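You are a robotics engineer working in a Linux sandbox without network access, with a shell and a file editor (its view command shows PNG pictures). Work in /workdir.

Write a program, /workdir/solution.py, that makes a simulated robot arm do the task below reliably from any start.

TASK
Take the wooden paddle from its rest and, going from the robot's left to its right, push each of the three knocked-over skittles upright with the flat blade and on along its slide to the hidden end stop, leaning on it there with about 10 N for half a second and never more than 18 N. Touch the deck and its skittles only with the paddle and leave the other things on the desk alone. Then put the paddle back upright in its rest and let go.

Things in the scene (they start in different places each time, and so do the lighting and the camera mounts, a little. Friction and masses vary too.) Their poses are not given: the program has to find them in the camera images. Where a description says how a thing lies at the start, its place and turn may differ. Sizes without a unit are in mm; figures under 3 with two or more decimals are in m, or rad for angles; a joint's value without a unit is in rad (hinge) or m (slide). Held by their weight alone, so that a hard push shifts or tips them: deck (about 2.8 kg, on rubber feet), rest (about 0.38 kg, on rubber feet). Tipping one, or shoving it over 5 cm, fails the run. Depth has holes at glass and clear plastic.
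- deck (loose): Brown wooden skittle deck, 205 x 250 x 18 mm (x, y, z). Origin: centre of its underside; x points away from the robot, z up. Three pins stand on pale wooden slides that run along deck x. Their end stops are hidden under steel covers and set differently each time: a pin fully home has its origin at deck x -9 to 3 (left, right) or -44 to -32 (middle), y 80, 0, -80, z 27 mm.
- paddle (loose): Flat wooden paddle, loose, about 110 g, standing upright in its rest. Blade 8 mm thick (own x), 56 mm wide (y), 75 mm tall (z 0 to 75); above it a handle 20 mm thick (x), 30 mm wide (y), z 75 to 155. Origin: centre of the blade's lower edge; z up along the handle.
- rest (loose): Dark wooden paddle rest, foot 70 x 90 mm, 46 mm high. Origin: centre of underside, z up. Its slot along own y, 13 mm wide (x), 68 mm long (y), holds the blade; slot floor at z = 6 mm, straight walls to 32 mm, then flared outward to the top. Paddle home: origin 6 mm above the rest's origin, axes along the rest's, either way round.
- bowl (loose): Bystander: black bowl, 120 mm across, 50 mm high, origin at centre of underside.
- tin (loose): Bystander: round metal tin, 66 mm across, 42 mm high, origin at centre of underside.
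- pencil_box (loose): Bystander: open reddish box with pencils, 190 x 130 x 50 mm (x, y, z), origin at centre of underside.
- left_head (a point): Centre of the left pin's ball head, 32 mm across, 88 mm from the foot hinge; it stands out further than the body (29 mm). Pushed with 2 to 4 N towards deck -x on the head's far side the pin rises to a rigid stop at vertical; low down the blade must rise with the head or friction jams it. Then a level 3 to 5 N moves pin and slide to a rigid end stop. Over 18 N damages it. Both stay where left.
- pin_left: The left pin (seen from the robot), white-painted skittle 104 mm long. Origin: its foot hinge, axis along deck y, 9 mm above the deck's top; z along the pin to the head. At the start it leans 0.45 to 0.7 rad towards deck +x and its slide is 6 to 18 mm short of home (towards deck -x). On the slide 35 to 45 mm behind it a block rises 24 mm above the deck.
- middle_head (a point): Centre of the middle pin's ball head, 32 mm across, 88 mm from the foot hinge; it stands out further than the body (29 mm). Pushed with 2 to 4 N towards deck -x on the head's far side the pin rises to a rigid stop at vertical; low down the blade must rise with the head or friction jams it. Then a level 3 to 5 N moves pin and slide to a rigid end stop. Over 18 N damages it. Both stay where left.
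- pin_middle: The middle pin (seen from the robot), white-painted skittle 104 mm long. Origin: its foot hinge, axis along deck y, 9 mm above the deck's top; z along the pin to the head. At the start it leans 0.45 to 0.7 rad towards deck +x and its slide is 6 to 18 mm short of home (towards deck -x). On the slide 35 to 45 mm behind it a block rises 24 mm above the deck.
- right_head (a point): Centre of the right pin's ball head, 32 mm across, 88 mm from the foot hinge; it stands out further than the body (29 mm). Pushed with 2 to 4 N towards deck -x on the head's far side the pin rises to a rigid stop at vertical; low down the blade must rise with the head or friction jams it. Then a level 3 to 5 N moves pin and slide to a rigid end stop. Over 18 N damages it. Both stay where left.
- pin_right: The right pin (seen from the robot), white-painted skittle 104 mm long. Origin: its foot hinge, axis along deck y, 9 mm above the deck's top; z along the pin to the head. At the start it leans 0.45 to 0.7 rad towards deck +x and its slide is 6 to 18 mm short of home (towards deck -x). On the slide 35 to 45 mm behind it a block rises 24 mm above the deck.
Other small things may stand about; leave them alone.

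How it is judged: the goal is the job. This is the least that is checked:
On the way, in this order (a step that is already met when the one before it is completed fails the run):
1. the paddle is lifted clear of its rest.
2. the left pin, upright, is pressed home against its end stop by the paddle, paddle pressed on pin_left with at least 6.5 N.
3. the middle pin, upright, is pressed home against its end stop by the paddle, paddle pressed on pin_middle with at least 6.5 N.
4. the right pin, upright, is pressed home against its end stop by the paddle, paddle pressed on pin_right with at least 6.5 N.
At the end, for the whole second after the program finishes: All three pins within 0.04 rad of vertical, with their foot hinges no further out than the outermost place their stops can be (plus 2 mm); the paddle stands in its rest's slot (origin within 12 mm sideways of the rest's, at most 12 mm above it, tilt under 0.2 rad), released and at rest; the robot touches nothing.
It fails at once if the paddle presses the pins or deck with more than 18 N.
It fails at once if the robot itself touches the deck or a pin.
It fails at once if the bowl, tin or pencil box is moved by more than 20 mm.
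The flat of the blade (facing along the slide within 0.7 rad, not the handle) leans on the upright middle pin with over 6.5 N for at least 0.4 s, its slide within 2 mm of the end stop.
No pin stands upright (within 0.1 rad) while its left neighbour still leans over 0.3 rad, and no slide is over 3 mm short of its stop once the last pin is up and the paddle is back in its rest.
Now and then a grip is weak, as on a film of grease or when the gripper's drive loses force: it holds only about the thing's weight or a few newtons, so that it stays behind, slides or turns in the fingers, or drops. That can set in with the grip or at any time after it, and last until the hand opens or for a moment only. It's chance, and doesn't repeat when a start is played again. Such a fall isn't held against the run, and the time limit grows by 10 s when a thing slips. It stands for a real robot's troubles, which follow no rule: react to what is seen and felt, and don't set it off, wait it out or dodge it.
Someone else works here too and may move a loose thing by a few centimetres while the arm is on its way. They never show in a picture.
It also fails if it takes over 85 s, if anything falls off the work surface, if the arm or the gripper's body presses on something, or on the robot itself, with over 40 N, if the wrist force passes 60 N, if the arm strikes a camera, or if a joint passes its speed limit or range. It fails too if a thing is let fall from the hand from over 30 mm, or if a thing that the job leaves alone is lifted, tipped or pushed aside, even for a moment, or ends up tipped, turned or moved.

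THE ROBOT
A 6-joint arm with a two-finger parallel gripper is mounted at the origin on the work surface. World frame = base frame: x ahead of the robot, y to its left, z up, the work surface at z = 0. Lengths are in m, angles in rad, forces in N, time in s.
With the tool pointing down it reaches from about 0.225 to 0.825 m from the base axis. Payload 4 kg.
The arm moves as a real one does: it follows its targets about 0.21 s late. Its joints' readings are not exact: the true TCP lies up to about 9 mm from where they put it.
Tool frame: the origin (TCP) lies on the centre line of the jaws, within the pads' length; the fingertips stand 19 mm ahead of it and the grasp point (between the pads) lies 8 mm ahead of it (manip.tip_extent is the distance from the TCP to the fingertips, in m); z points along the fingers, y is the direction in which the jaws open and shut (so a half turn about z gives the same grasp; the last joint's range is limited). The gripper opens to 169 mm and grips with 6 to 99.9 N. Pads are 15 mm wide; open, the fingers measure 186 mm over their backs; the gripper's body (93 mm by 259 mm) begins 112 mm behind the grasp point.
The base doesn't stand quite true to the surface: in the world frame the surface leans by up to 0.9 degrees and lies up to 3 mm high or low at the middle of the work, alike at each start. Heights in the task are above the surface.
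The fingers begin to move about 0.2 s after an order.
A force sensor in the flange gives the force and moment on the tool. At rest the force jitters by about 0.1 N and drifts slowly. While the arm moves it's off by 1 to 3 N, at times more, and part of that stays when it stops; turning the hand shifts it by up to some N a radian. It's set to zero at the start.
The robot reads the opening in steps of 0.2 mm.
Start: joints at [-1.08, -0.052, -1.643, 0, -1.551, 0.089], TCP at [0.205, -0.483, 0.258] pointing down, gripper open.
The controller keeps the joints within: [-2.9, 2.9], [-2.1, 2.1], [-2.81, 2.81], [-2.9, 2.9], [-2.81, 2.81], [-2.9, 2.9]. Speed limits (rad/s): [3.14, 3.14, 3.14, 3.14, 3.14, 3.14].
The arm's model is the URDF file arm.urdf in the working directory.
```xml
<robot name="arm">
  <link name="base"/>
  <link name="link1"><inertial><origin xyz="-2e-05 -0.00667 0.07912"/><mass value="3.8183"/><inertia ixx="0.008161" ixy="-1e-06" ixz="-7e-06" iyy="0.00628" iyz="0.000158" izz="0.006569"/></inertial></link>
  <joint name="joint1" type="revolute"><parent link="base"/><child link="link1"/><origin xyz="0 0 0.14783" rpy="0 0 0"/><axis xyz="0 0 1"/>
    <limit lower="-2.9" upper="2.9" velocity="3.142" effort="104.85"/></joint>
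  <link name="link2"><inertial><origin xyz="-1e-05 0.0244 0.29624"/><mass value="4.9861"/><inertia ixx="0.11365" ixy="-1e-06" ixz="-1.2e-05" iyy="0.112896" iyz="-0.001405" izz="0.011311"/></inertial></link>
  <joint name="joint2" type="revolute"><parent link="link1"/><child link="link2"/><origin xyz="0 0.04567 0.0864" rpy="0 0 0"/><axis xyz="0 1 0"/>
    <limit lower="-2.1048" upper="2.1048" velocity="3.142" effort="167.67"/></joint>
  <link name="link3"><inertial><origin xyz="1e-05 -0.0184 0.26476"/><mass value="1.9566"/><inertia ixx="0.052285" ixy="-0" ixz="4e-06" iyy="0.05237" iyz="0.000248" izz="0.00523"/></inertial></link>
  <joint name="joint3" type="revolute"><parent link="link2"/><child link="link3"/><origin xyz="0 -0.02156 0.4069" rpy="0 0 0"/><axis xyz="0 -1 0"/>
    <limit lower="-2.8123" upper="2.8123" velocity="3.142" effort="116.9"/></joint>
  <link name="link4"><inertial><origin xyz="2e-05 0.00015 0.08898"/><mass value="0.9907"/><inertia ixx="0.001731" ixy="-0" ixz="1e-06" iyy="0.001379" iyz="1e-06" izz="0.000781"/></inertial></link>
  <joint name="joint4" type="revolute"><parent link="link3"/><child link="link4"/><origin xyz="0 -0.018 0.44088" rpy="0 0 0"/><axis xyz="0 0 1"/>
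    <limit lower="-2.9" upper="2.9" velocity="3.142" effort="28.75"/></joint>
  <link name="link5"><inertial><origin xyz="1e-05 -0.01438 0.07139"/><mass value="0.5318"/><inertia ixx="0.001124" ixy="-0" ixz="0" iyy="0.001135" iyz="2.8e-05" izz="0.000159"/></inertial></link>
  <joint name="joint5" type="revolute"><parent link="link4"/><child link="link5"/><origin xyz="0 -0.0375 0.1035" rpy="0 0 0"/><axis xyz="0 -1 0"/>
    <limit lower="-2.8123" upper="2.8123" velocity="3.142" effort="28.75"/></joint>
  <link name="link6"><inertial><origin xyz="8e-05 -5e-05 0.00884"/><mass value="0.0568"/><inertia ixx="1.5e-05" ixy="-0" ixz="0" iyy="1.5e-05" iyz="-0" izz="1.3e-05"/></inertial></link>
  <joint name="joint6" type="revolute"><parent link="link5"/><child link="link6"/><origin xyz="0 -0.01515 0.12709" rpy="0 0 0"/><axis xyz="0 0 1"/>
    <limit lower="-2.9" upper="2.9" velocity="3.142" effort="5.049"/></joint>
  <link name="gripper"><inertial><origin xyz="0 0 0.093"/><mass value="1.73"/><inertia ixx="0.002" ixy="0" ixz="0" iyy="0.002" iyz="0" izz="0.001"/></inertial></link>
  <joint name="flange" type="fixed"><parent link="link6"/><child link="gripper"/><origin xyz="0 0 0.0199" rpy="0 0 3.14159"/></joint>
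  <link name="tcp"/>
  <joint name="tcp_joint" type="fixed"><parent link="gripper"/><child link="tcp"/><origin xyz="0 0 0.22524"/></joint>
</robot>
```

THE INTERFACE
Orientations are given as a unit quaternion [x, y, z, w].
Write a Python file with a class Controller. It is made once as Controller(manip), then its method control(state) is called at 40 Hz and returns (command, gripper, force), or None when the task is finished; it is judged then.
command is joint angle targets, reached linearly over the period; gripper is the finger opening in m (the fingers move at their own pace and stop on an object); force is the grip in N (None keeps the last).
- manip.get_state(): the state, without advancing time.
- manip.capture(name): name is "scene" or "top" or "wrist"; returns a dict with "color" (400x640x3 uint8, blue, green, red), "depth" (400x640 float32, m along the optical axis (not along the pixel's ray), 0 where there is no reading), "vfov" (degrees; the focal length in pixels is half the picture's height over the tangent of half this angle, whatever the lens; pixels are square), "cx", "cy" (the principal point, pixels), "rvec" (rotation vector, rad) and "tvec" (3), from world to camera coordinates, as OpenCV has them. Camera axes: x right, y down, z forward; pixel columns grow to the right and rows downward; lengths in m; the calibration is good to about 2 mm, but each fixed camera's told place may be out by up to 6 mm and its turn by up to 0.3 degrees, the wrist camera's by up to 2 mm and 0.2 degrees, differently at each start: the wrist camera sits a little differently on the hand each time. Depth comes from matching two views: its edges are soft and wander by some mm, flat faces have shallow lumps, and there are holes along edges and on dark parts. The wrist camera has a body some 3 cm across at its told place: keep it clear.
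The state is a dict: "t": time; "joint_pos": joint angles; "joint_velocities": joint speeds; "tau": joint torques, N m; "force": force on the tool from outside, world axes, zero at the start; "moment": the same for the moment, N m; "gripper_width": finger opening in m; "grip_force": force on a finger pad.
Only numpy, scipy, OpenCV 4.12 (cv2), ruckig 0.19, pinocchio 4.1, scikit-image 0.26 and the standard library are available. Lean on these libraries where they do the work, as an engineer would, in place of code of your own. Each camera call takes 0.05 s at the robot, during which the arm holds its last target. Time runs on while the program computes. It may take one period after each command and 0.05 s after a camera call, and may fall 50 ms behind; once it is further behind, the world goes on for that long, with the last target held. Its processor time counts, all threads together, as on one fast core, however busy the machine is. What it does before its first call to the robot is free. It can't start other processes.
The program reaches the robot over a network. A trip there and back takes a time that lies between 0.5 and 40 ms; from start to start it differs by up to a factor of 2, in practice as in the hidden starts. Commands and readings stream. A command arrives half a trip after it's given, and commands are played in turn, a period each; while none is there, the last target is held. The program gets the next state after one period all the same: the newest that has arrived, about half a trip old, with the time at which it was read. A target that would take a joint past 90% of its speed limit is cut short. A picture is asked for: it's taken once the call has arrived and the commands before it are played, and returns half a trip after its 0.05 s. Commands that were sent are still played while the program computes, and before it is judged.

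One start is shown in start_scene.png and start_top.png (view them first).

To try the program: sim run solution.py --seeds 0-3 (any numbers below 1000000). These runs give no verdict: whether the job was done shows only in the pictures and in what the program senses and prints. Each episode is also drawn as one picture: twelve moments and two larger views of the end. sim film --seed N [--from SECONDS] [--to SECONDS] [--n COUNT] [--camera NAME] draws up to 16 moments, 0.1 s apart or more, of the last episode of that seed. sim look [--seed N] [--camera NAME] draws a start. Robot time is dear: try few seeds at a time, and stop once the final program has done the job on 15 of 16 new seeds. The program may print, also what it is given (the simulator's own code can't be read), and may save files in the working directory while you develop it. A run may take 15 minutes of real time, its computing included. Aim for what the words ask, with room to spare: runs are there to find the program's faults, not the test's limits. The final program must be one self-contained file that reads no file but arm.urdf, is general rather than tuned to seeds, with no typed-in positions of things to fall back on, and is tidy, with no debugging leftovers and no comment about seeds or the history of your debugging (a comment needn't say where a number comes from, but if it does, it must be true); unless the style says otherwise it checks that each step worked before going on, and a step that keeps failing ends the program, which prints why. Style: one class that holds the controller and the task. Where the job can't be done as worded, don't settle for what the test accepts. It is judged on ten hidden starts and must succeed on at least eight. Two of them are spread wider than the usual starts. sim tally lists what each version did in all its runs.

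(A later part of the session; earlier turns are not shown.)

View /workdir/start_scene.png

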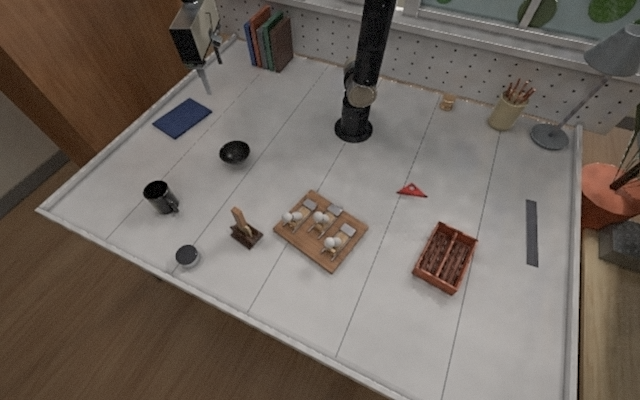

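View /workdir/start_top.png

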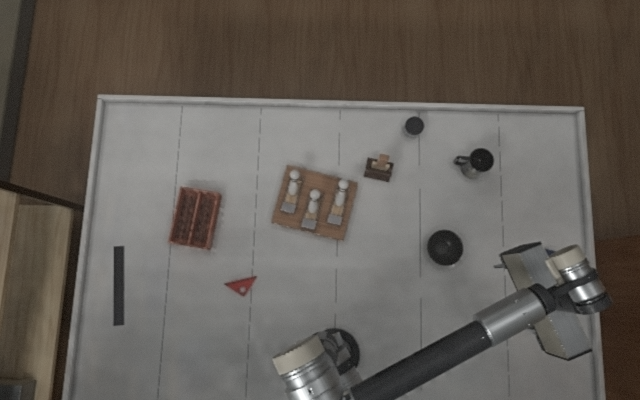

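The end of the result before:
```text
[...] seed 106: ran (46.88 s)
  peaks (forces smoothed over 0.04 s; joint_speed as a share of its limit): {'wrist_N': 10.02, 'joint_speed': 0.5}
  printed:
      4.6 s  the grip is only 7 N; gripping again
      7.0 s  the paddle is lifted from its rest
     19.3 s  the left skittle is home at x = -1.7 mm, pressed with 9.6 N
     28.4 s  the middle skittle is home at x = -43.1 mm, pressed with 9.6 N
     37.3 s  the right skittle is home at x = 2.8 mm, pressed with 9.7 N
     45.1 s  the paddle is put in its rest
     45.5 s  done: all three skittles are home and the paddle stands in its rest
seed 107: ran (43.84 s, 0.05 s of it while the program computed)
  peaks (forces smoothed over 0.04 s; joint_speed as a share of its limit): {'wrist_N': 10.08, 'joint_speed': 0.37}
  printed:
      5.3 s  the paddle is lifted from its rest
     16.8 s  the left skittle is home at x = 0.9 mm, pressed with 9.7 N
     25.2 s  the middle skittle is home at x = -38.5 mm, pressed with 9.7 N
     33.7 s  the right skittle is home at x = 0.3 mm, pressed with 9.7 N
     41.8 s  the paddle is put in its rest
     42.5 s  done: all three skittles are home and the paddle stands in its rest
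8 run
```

```bash
cd /workdir; ls -t pics | head -8; cp pics/film_*_105.png m.png; grep -o "def [a-z_]*" solution.py | sort | uniq -d; sed -n '425,990p' solution.py
```

View /workdir/m.png

```text
film_45_107.png
film_45_106.png
film_45_105.png
film_45_104.png
film_45_103.png
film_45_102.png
film_45_101.png
film_45_100.png
        else:
            raise RuntimeError("the fallen paddle is not to be seen")
        self.dropped_at = paddle * self.pose(z=PADDLE_LENGTH / 2)
        grasp, above = self.plan_pick(paddle, points)
        self.width = NARROW
        yield from self.swing(above)
        yield from self.move(paddle * grasp * self.pose(z=-0.07), 0.3)
        points = yield from self.look()
        paddle = self.refit_fallen_paddle(points, paddle)
        hand = paddle * grasp
        if self.room(hand, self.obstacles(points, paddle)) < 0.001:
            raise RuntimeError("something is in the way of the pick")
        yield from self.move(hand * self.pose(z=-0.03), 0.1)
        zero, _ = yield from self.tare()
        if (yield from self.move(hand, 0.02, lambda: np.linalg.norm(self.state["force"] - zero) > 6)):
            yield from self.move(hand * self.pose(z=-0.07), 0.1)
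            raise RuntimeError("the fingers met something beside the fallen paddle")
        yield from self.settle()
        yield from self.grip(grasp.inverse())
        self.poor_grip, self.heads = True, {}
        yield from self.move(self.pose(z=0.04) * hand, 0.08)
        self.say("the fallen paddle is picked up")

    def plan_pick(self, paddle, points):
        """A grasp that clears its surroundings and lets the arm stand the paddle up, and the joints above it."""
        others = self.obstacles(points, paddle)
        options = []
        slants = np.radians([-85, -75, -65, -55, -45, -35, -20, 0, 20, 35, 45, 55, 65])
        for side, slant, along in itertools.product(range(4), slants, (0.125, 0.14, 0.105)):
            grasp = self.pose(z=along, yaw=side * np.pi / 2) * self.pose(roll=np.pi) * self.pose(pitch=slant)
            if abs(slant) > 0.5:
                grasp = grasp * self.pose(z=0.002 - self.manip.tip_extent)
            hand = paddle * grasp
            tilt = np.arccos(np.clip(-hand.rotation[2, 2], -1, 1))
            if tilt < 1.0:
                room = self.room(hand, others)
                if room > 0.003:
                    options.append((max(tilt, abs(slant)) + 0.1 * abs(slant) - 60 * min(room, 0.012), grasp))
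        for _, grasp in sorted(options, key=lambda option: option[0]):
            with contextlib.suppress(RuntimeError):
                above = self.way_in([paddle * grasp * self.pose(z=-0.07), paddle * grasp], self.q)
                self.way_to_rest(grasp, above)
                return grasp, above
        raise RuntimeError("there is no safe way to pick the fallen paddle up")

    def obstacles(self, points, paddle):
        others = points[self.paddle_shape(self.local(paddle, points)) > 0.006]
        return self.thin(others[self.local(self.desk, others)[:, 2] > 0.005], 12000)

    def room(self, hand, points):
        """The clearance between the hand and some points, a few strays apart."""
        distances = np.sort(self.hand_shape(self.local(hand, points)))
        return distances[len(distances) // 4000] if len(distances) else np.inf

    def way_to_rest(self, grasp, q):
        """Joints above the rest from which the paddle, in this grasp, can be lowered into the slot."""
        ways = []
        for turn in (0.0, np.pi):
            over, home = (self.rest * self.pose(z=height, yaw=turn) * grasp for height in (0.09, SLOT_FLOOR))
            poses = [self.beside_slot(over), over, home]
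            if all(self.room(hand, self.clutter) > 0.02 for hand in poses):
                with contextlib.suppress(RuntimeError):
                    ways.append(self.way_in(poses, q, grasp))
        if not ways:
            raise RuntimeError("the arm cannot stand the paddle in its rest with this grasp")
        return min(ways, key=lambda joints: abs(joints - q).max())

    def beside_slot(self, hand):
        """A slanted hand over the rest, drawn back and away from the deck so that its camera sees the rest."""
        back = 0.09 * hand.rotation[:2, 2]
        aside = 0.07 * self.rest.rotation[:2, 1] * np.sign(self.local(self.rest, self.deck.translation)[1])
        return self.pose(*-back - aside) * hand

    def way_in(self, poses, q, grasp=None):
        """Joints high above the first pose, reached from q, from which the arm can go straight through all."""
        top = self.pose(z=SWING_Z - poses[0].translation[2]) * poses[0]
        first = joints = self.nearest_joints(top, q)
        for s in np.linspace(0.2, 0.8, 7):
            between = self.arc(q, first, s)
            hand = self.fk(between)
            lowest = hand.translation[2] - 0.07
            if grasp is not None:
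                lowest = min(lowest, (hand * grasp.inverse()).translation[2])
            if lowest < 0.14 or self.cramped(between):
                raise RuntimeError("the swing is not clear")
        for start, goal in zip([top] + poses, poses):
            for s in np.linspace(0, 1, 6):
                joints = self.ik(pin.SE3.Interpolate(start, goal, s), joints)
                if abs(joints[4]) < 0.2 or self.cramped(joints):
                    raise RuntimeError("the way down is not clear")
        return first

    def cramped(self, q):
        """Whether the elbow swings far out behind the base, or the hand comes near the forearm."""
        hand = self.fk(q)
        forearm = np.linspace(self.data.oMi[3].translation, self.data.oMi[4].translation, 12)
        return forearm[0, 0] < -0.32 or self.room(hand, forearm) < 0.06

    # ------------------------------------------------------------------ shapes, as signed distances

    @staticmethod
    def box(p, half_x, half_y, bottom, top):
        return np.maximum(np.maximum(abs(p[..., 0]) - half_x, abs(p[..., 1]) - half_y),
                          np.maximum(bottom - p[..., 2], p[..., 2] - top))

    def paddle_shape(self, p):
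        return np.minimum(self.box(p, 0.004, 0.028, 0.0, 0.075), self.box(p, 0.010, 0.015, 0.075, PADDLE_LENGTH))

    def deck_shape(self, p):
        """The deck's board on the desk."""
        return np.minimum(p[..., 2], self.box(p, *DECK_HALF, -1.0, DECK_TOP))

    def rest_shape(self, p):
        """The rest on the desk."""
        flare = (p[..., 2] - 0.032 - np.maximum(abs(p[..., 0]) - 0.0065, 0.0)) * 0.8
        body = np.maximum(self.box(p, 0.0235, 0.045, -1.0, 0.046), flare)
        body = np.maximum(body, -self.box(p, 0.0065, 0.034, SLOT_FLOOR, 1.0))
        return np.minimum(np.minimum(body, self.box(p, 0.035, 0.045, -1.0, SLOT_FLOOR)), p[..., 2])

    def loaded_rest_shape(self, p):
        return np.minimum(self.rest_shape(p), self.paddle_shape(p - np.float32([0, 0, SLOT_FLOOR])))

    @staticmethod
    def head_shape(p):
        return np.linalg.norm(p, axis=-1) - HEAD_RADIUS

    def hand_shape(self, p):
        """The narrowly opened hand with the space it closes on, and its camera, in the TCP's frame."""
        return np.minimum.reduce([self.box(p, 0.0075, NARROW / 2 + 0.009, -0.11, self.manip.tip_extent),
                                  self.box(p, 0.016, NARROW / 2 + 0.02, -0.11, -0.035),
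                                  self.box(p, 0.03, NARROW / 2 + 0.07, -0.11, -0.09),
                                  self.box(p, 0.052, 0.135, -0.225, -0.1),
                                  self.box(p - [0.075, 0, 0], 0.03, 0.03, -0.235, -0.18)])

    # ------------------------------------------------------------------ vision

    def cloud(self, camera):
        """World points from a new picture, without the smeared ones along depth edges."""
        shot = self.shot = dict(self.manip.capture(camera))
        depth = shot["depth"]
        shot["focal"] = depth.shape[0] / 2 / np.tan(np.radians(shot["vfov"]) / 2)
        shot["world"] = pin.SE3(pin.exp3(np.ravel(shot["rvec"]).astype(float)), np.ravel(shot["tvec"]).astype(float))
        shot["eye"] = shot["world"].inverse().translation.copy()
        kernel = np.ones((3, 3), np.uint8)
        step = cv2.dilate(depth, kernel) - cv2.erode(np.where(depth > 0, depth, np.float32(9)), kernel)
        v, u = np.nonzero((depth > 0) & (step < 0.035 * depth))
        rays = np.stack([(u - shot["cx"]) / shot["focal"], (v - shot["cy"]) / shot["focal"], np.ones(len(u))], 1)
        points = self.local(shot["world"], rays * depth[v, u, None])
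        self.find_desk(points)
        return points

    def look(self):
        """Settle and take a wrist picture. Checks the held paddle, and returns the points of all else."""
        yield from self.settle()
        points = self.cloud("wrist")
        p = self.local(self.fk(self.state["joint_pos"]), points)
        half = self.state["gripper_width"] / 2
        finger = (abs(p[:, 0]) < 0.016) & (abs(abs(p[:, 1]) - half - 0.011) < 0.013) & (p[:, 2] < 0.026)
        finger |= (abs(p[:, 1]) > half) & (p[:, 2] < -0.035)
        keep = ~finger & (p[:, 2] > -0.08) & (np.linalg.norm(p[:, :2], axis=1) < 0.35)
        points, p = points[keep], p[keep]
        if self.held is None:
            return points
        self.find_held_paddle(p)
        return points[self.paddle_shape(self.local(self.held, p)) > 0.006]

    def find_desk(self, points):
        p = self.thin(points, 12000)
        p = p[(abs(p[:, 2]) < 0.03) & (p[:, 0] > 0.1) & (np.hypot(p[:, 0], p[:, 1]) < 0.9)]
        if len(p) < 300:
            raise RuntimeError("the desk is not in view")
        rows = np.c_[p[:, :2], np.ones(len(p))]
        plane = self.plane + [0, 0, np.percentile(p[:, 2] - rows @ self.plane, 30)]
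        for band in (0.008, 0.005, 0.003, 0.003):
            flat = abs(p[:, 2] - rows @ plane) < band
            plane = np.linalg.lstsq(rows[flat], p[flat, 2], rcond=None)[0]
        self.plane = plane
        self.desk = self.pose(z=plane[2], roll=plane[1], pitch=-plane[0])

    def survey(self):
        """Rough places of the deck and the rest from the two fixed cameras."""
        clouds = []
        for camera in ("scene", "top"):
            points = self.cloud(camera)
            clouds.append(self.local(self.desk, points))
        p = np.vstack(clouds)
        radius = np.hypot(p[:, 0], p[:, 1])
        p = p[(p[:, 0] > 0.15) & (radius > 0.22) & (radius < 0.9) & (p[:, 2] > -0.01) & (p[:, 2] < 0.2)]
        points = self.local(self.desk.inverse(), p)

        rows = []
        for left, middle, right in itertools.permutations(self.peaks(p, 0.085, 0.14), 3):
            across = left - right
            if across[1] > 0 and abs(np.linalg.norm(across) - 0.163) < 0.025:
                row = self.pose(*(left + right) / 2, yaw=np.arctan2(-across[0], across[1]))
                rows.append((np.linalg.norm(self.local(row, np.append(middle, 0)) - [-0.035, 0, 0]), row))
        miss, row = min(rows, key=lambda option: option[0], default=(np.inf, None))
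        if miss > 0.06:
            raise RuntimeError("no row of three skittles in the pictures")
        self.deck = self.desk * row * self.pose(x=-0.055)
        self.find_deck(points)

        rests = []
        for top in self.peaks(p, 0.135, 0.18):
            start = self.desk * self.pose(*top)
            near = self.thin(self.within(points, start, 0.06, 0.06, -0.01, 0.2), 600)
            frames = [start * self.pose(yaw=turn) for turn in np.arange(-8, 8) * np.pi / 16]
            rest = self.search(self.loaded_rest_shape, near, frames, (0.018, 0.018, 0), 0.006)
            rest = self.fit(self.loaded_rest_shape, near, rest, (X, Y, YAW), (0.004,))
            raised = self.local(rest, self.within(near, rest, 0.04, 0.05, 0.015, 0.2))
            rests.append((np.sum(np.where(abs(self.loaded_rest_shape(raised)) < 0.007, 1, -1)), rest))
        if not rests:
            raise RuntimeError("no paddle in the pictures")
        self.rest = max(rests, key=lambda option: option[0])[1]
        off_rest = self.box(self.local(self.rest, points), 0.05, 0.06, -1, 1) > 0
        self.clutter = self.thin(points[off_rest & (p[:, 2] > 0.025) & (p[:, 2] < 0.15)], 3000)

    @staticmethod
    def blobs(p):
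        """Split points into groups that are separate when seen from above."""
        index = np.clip((p[:, :2] + 1) / 0.005, 0, 399).astype(int)
        grid = np.zeros((400, 400), np.uint8)
        grid[index[:, 0], index[:, 1]] = 1
        count, labels = cv2.connectedComponents(cv2.dilate(grid, np.ones((2, 2), np.uint8)))
        labels = labels[index[:, 0], index[:, 1]]
        return [p[labels == label] for label in range(1, count)]

    def peaks(self, p, low, high):
        """Centres of the small things whose tops lie between two heights."""
        return [np.median(blob[:, :2], 0) for blob in self.blobs(p[p[:, 2] > low])
                if len(blob) >= 8 and low + 0.012 < np.percentile(blob[:, 2], 90) < high
                and blob[:, :2].std(0).max() < 0.025]

    def find_deck(self, points):
        deck = self.on_desk(self.deck)
        near = self.thin(self.within(points, deck, 0.19, 0.21, -0.01, 0.024), 500)
        frames = [deck * self.pose(yaw=turn) for turn in (0, -0.1, 0.1, -0.2, 0.2)]
        deck = self.search(self.deck_shape, near, frames, (0.06, 0.06, 0), 0.012)
        near = self.within(points, deck, 0.13, 0.15, -0.01, 0.024)
        rim = near[self.box(self.local(deck, near), 0.075, 0.1, -1, 1) > 0]
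        deck = self.fit(self.deck_shape, self.thin(rim, 3000), deck, (X, Y, YAW))
        if len(self.within(near, deck, *DECK_HALF, 0.012, 0.024)) < 500:
            raise RuntimeError("the deck is not in view")
        self.deck = deck

    def find_head(self, points, name):
        lane = self.deck * self.pose(0.015, LANES[name])
        p = self.local(self.deck, self.within(points, lane, 0.09, 0.022, 0.08, 0.137))
        if len(p) < 60:
            raise RuntimeError(f"the {name} head is not in view")
        top = np.median(p[p[:, 2] > np.percentile(p[:, 2], 95) - 0.004], 0)
        cap = self.thin(p[np.linalg.norm(p - top, axis=1) < 0.017], 500)
        head = self.fit(self.head_shape, cap, self.pose(*top - [0, 0, HEAD_RADIUS - 0.002]), (X, Y, Z), (0.001,))
        return head.translation.copy()

    def find_rest(self, points, shape):
        rest = self.on_desk(self.rest)
        near = self.within(points, rest, 0.1, 0.11, -0.01, 0.17)
        raised = self.local(rest, near)[:, 2] > 0.022
        sample = np.vstack([self.thin(near[raised], 200), self.thin(near[~raised], 100)])
        frames = [rest * self.pose(yaw=turn) for turn in (0, -0.15, 0.15, -0.3, 0.3)]
        rest = self.search(shape, sample, frames, (0.056, 0.056, 0), 0.007)
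        near = self.thin(self.within(points, rest, 0.045, 0.055, -0.01, 0.05), 2000)
        rest = self.fit(shape, near, rest, (X, Y, YAW))
        walls = self.local(rest, self.within(near, rest, 0.03, 0.05, 0.025, 0.05))
        if len(walls) < 60 or np.mean(abs(shape(walls)) < 0.003) < 0.6:
            raise RuntimeError("the rest is not in view")
        self.rest = rest

    def find_standing_paddle(self, points):
        """The centre of the handle's top in the rest's frame, or None if the paddle is not in its slot."""
< truncated 25 characters >lf.rest, self.within(points, self.rest, 0.045, 0.035, 0.14, 0.2))
        if len(p) < 100:
            return None
        top = p[p[:, 2] > np.percentile(p[:, 2], 90) - 0.004]
        centre = np.percentile(top, [3, 97], axis=0).mean(0)
        return centre if abs(centre[2] - SLOT_FLOOR - PADDLE_LENGTH) < 0.008 else None

    def find_held_paddle(self, points):
        """Follow the paddle as it slides and turns between the pads; the points are in the TCP's frame."""
        def shape(p):
            return self.paddle_shape(self.local(self.held, p))

        between = abs(points[:, 1]) < self.state["gripper_width"] / 2 - 0.001
        p = self.thin(points[between & (np.linalg.norm(points, axis=1) < 0.1)], 1200)
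        if len(p) < 50:
            raise RuntimeError("the paddle is not to be seen in the hand")
        change = pin.SE3.Identity()
        if np.mean(abs(shape(p)) < 0.002) < 0.8:
            frames = [self.pose(pitch=turn) for turn in np.arange(-12, 13) * 0.1]
            change = self.search(shape, self.thin(p, 150), frames, (0.03, 0, 0.06), 0.005)
        change = self.fit(shape, p, change, (X, Z, PITCH))
        self.held = change * self.held
        top = self.held * self.pose(z=PADDLE_LENGTH)
        if top.translation[2] > -0.005 and abs(top.rotation[1, 0]) > 0.9:
            # Caught by the fingertips alone, the paddle can also hang askew across the jaws.
            p = self.thin(self.within(points, self.held, 0.04, 0.035, 0.04, PADDLE_LENGTH), 1200)
            down = self.pose(z=-PADDLE_LENGTH)
            frames = [top * self.pose(pitch=turn) * down for turn in np.arange(-15, 16) * 0.02]
            self.held = self.search(self.paddle_shape, p, frames, (0, 0, 0), 0.003)
        shift, turn = self.gap(change, pin.SE3.Identity())
        if not self.poor_grip and (shift > 0.005 or turn > 0.06):
            self.poor_grip = True
            raise InterruptedError(f"the paddle has slid by {shift * 1e3:.0f} mm and turned by {turn:.2f} rad")

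    def project(self, points):
        """Rows, columns and depths of world points in the latest picture."""
        seen = self.local(self.shot["world"].inverse(), points)
        pixels = seen[:, :2] / seen[:, 2:] * self.shot["focal"] + [self.shot["cx"], self.shot["cy"]]
        height, width = self.shot["depth"].shape
        u, v = np.clip(np.rint(pixels), 0, [width - 1, height - 1]).astype(int).T
        return v, u, seen[:, 2]

    def loose_wood(self, points, least_hue=0):
        """The wood-coloured points of the latest picture that belong neither to the deck nor to the rest."""
        v, u, _ = self.project(points)
        hue, saturation, _ = cv2.cvtColor(cv2.blur(self.shot["color"], (3, 3)), cv2.COLOR_BGR2HSV)[v, u].T
        wood = points[(saturation > 50) & (hue >= least_hue) & (hue < 35)]
        wood = wood[self.local(self.desk, wood)[:, 2] > 0.006]
        wood = wood[self.box(self.local(self.deck, wood), *DECK_HALF, -1.0, 0.024) > 0.006]
        return wood[self.rest_shape(self.local(self.rest, wood)) > 0.004]

    def find_fallen_paddle(self, points):
        """The pose of the paddle lying or standing about, or None."""
        wood = self.loose_wood(points)
        best, best_match = None, 0.6
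        for blob, frames, reach in self.paddle_guesses(wood, self.loose_wood(points, least_hue=15)):
            near = wood[np.linalg.norm(wood - blob.mean(0), axis=1) < 0.14]
            sample = np.vstack([self.thin(blob, 100), self.thin(near, 150)])
            paddle = self.search(self.paddle_shape, sample, frames, reach, 0.006)
            near = self.thin(near[self.paddle_shape(self.local(paddle, near)) < 0.008], 1000)
            if len(near) > 200:
                paddle = self.fit(self.paddle_shape, near, paddle, range(6), (0.001,))
                match = self.paddle_match(paddle)
                if match > best_match:
                    best, best_match = paddle, match
        return best

    def paddle_guesses(self, wood, pale):
        """Groups of points that may be the whole paddle, its pale blade or its raised end, with poses to try."""
        flat = [[self.pose(roll=roll) for roll in quarter] for quarter in np.arange(24).reshape(4, 6) * np.pi / 12]
        on_edge = [self.pose(roll=end) * self.pose(yaw=spin)
                   for end in (0, np.pi) for spin in np.arange(1, 6) * np.pi / 6]
        for blob in self.blobs(wood) + self.blobs(pale):
            if len(blob) > 200 and np.ptp(blob, axis=0).max() < 0.22:
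                axes = np.linalg.eigh(np.cov(blob.T))[1]
                axes[:, 0] *= np.sign(axes[:, 0] @ (self.shot["eye"] - blob.mean(0)))
                axes[:, 1] = np.cross(axes[:, 2], axes[:, 0])
                middle = pin.SE3(axes, blob.mean(0)) * self.pose(x=-0.005)
                for turns in flat:
                    yield blob, [middle * turn * self.pose(z=-0.055) for turn in turns], (0, 0.012, 0.036)
                yield blob, [middle * turn * self.pose(z=-0.08) for turn in on_edge], (0.006, 0.018, 0.036)
        for blob in self.blobs(wood[self.local(self.desk, wood)[:, 2] > 0.125]):
            if len(blob) > 100:
                top = self.pose(*blob[blob[:, 2] > np.percentile(blob[:, 2], 90) - 0.008].mean(0))
                yield blob, [top * self.pose(pitch=lean, yaw=spin) * self.pose(z=-PADDLE_LENGTH)
                             for spin in np.arange(12) * np.pi / 12
                             for lean in np.arange(-6, 7) * 0.1], (0.006, 0.006, 0.006)

    def paddle_match(self, paddle):
        """How well the latest picture bears a pose out: 1 if all of the paddle shows, less if hidden or absent."""
        grid = np.mgrid[0:1, -0.024:0.025:0.004, 0.004:PADDLE_LENGTH - 0.003:0.004].reshape(3, -1).T
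        grid = grid[self.paddle_shape(grid) < -0.003]
        core = self.local(paddle.inverse(), grid)
        v, u, depth = self.project(core)
        measured = self.shot["depth"][v, u]
        surface = self.local(paddle, core + (core - self.shot["eye"]) * (measured / depth - 1)[:, None])
        shows = (abs(self.paddle_shape(surface)) < 0.003) & (self.local(self.desk, core)[:, 2] > 0.001)
        score = shows - 2.0 * (measured > depth + 0.003)
        return min(score[grid[:, 2] < 0.075].mean(), score[grid[:, 2] > 0.075].mean()) / 2 + score.mean() / 2

    def refit_fallen_paddle(self, points, paddle):
        """Correct the paddle's place from close by, with the arm as it will be for the pick."""
        p = self.thin(self.within(self.loose_wood(points), paddle, 0.025, 0.04, -0.01, PADDLE_LENGTH + 0.015), 1500)
        paddle = self.fit(self.paddle_shape, p, paddle, (X, Y, Z))
        if np.mean(abs(self.paddle_shape(self.local(paddle, p))) < 0.003) < 0.5:
            raise RuntimeError("the fallen paddle is not where it was")
        return paddle

    def search(self, shape, points, frames, reach, step):
        """The best pose of a shape among some frames, each shifted over a grid."""
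        ticks = [np.arange(-round(r / step), round(r / step) + 1) * step for r in reach]
        shifts = np.array(list(itertools.product(*ticks)), np.float32)
        best, best_cost = frames[0], np.inf
        for frame in frames:
            p = self.local(frame, points).astype(np.float32)
            cost = np.minimum(abs(shape(p - shifts[:, None])), step).sum(1)
            if cost.min() < best_cost:
                best, best_cost = frame * self.pose(*shifts[cost.argmin()]), cost.min()
        return best

    def fit(self, shape, points, start, free, scales=(0.004, 0.0012)):
        """Refine the pose of a shape on points, changing only its free coordinates."""
        if len(points) < 20:
            raise RuntimeError("too few points to fit a shape to")
        p = self.local(start, points)

        def moved(values):
            change = np.zeros(6)
            change[list(free)] = values
            return self.pose(*change * [0.001, 0.001, 0.001, 0.015, 0.015, 0.015])

        values = np.zeros(len(free))
        for scale in scales:
            values = least_squares(lambda v: shape(self.local(moved(v), p)) / scale, values, loss="cauchy",
                                   max_nfev=30, ftol=1e-5).x
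        return start * moved(values)

    # ------------------------------------------------------------------ frames

    @staticmethod
    def pose(x=0.0, y=0.0, z=0.0, roll=0.0, pitch=0.0, yaw=0.0):
        return pin.SE3(pin.rpy.rpyToMatrix(float(roll), float(pitch), float(yaw)), np.array([x, y, z], float))

    @staticmethod
    def local(frame, points):
        return (points - frame.translation) @ frame.rotation

    @staticmethod
    def gap(a, b):
        """Distance and angle between two poses."""
        return np.linalg.norm(a.translation - b.translation), np.linalg.norm(pin.log3(a.rotation.T @ b.rotation))

    @staticmethod
    def thin(points, count):
        if len(points) <= count:
            return points
        return points[np.random.default_rng(0).choice(len(points), count, replace=False)]

    def within(self, points, frame, half_x, half_y, bottom, top):
        return points[self.box(self.local(frame, points), half_x, half_y, bottom, top) < 0]

    def on_desk(self, frame):
        flat = self.desk.inverse() * frame
        return self.desk * self.pose(*flat.translation[:2], yaw=np.arctan2(flat.rotation[1, 0], flat.rotation[0, 0]))

    def blade_in(self, frame, q=None):
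        """The middle of the blade's edge in a frame, for the joint targets or for given joints."""
        return self.local(frame, (self.fk(self.q if q is None else q) * self.held).translation)

    # ------------------------------------------------------------------ motion

    def fk(self, q):
        pin.framesForwardKinematics(self.model, self.data, np.asarray(q))
        return self.data.oMf[self.tcp_id].copy()

    def ik(self, goal, q):
        for _ in range(40):
            error = pin.log6(self.fk(q).inverse() * goal).vector
            if np.linalg.norm(error) < 1e-6:
                q = (q + np.pi) % (2 * np.pi) - np.pi
                if np.all(abs(q) < JOINT_LIMITS) and q[2] < 0:
                    return q
                break
            jacobian = pin.computeFrameJacobian(self.model, self.data, q, self.tcp_id)
            change = np.linalg.solve(jacobian.T @ jacobian + 1e-8 * np.eye(6), jacobian.T @ error)
            q = q + change / max(1.0, abs(change).max() / 0.4)
        raise RuntimeError("a pose is out of the arm's reach")

    def nearest_joints(self, goal, q):
        """Elbow-up joints for a pose, with the wrist bent downwards, as near to q as they can be."""
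        bearing = np.arctan2(goal.translation[1], goal.translation[0])
        found = []
        for twist in (0.0, 2.0, -2.0):
            try:
                found.append(self.ik(goal, np.array([bearing, 0.2, -1.4, 0.0, -1.4, twist])))
            except RuntimeError:
                continue
        found = [joints for joints in found if abs(joints[0] - bearing) < 1.2]
        if not found:
            raise RuntimeError("a pose is out of the arm's reach")
        return min(found, key=lambda joints: abs(joints - q).sum())

    @staticmethod
    def profile(length, speed, acceleration):
        """Fractions of a jerk-limited move from rest to rest, one for each period."""
        length = max(length, 1e-5)
        job, trajectory = InputParameter(1), Trajectory(1)
        job.current_position, job.target_position = [0.0], [length]
        job.max_velocity, job.max_acceleration, job.max_jerk = [speed], [acceleration], [8 * acceleration]
        Ruckig(1).calculate(job, trajectory)
        times = np.linspace(0, trajectory.duration, int(trajectory.duration / DT) + 2)[1:]
        return [trajectory.at_time(t)[0][0] / length for t in times]

    def move(self, goal, speed=0.45, stop=None):
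        """Move the TCP in a straight line; returns True if stop() cut the move short."""
        start = self.fk(self.q)
        shift, turn = goal.translation - start.translation, pin.log3(start.rotation.T @ goal.rotation)
        length = max(np.linalg.norm(shift), 0.28 * np.linalg.norm(turn))
        gentle = self.held is not None and self.poor_grip
        route = [self.q]
        for s in self.profile(length, speed, 0.7 if gentle else 1.2):
            route.append(self.ik(pin.SE3(start.rotation @ pin.exp3(s * turn), start.translation + s * shift), route[-1]))
        for q in route[1:]:
            periods = int(abs(q - self.q).max() / (JOINT_SPEED * DT)) + 1
            for target in np.linspace(self.q, q, periods + 1)[1:]:
                self.q = target
                yield
                if stop and stop():
                    self.q = np.array(self.state["joint_pos"])
                    return True
        return False

    @staticmethod
    def arc(start, goal, s):
        """Joints a share s of the way along a swing; the forearm lifts on the way, so that the hand stays high."""
        hump = 0.12 * min(abs(goal - start).max(), 1.5) * 4 * s * (1 - s)
        return start + s * (goal - start) + [0, 0, hump, 0, 0, 0]

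    def swing(self, goal):
        """Move the joints to a goal, however the hand has to turn for it."""
        start = self.q
        for s in self.profile(abs(goal - start).max(), 1.6, 3.0):
            self.q = self.arc(start, goal, s)
            yield

    def carry(self, goal, speed=0.45, stop=None):
        """Move the held paddle to a pose."""
        return (yield from self.move(goal * self.held.inverse(), speed, stop))

    def rise(self, height):
        """Raise the TCP straight up to a height, if it is lower."""
        hand = self.fk(self.q)
        if hand.translation[2] < height:
            yield from self.move(self.pose(z=height - hand.translation[2]) * hand)

    def lift(self, height):
        """Raise the blade's edge straight up to a height above the desk, if it is lower."""
        yield from self.rise(self.fk(self.q).translation[2] + height - self.blade_in(self.desk)[2])

    def brake(self):
        """Run out smoothly if a move was broken off."""
        step = self.q - self.last_q
        speed = self.gap(self.fk(self.q), self.fk(self.last_q))[0] / DT
        for share in np.linspace(1, 0, int(speed / (2.0 * DT)) + 2)[1:-1]:
            self.q = self.q + share * step
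            yield

    @staticmethod
    def wait(seconds):
        for _ in range(round(seconds / DT)):
            yield

    def settle(self):
        """Wait until the arm has caught up with its target."""
        for _ in self.wait(0.8):
            yield
            if abs(self.state["joint_pos"] - self.q).max() < 0.002:
                return

    def tare(self):
        """Mean force and moment with the arm at rest."""
        yield from self.settle()
        readings = []
        for _ in self.wait(0.15):
            yield
            readings.append((self.state["force"], self.state["moment"]))
        return np.mean(readings, 0)
```

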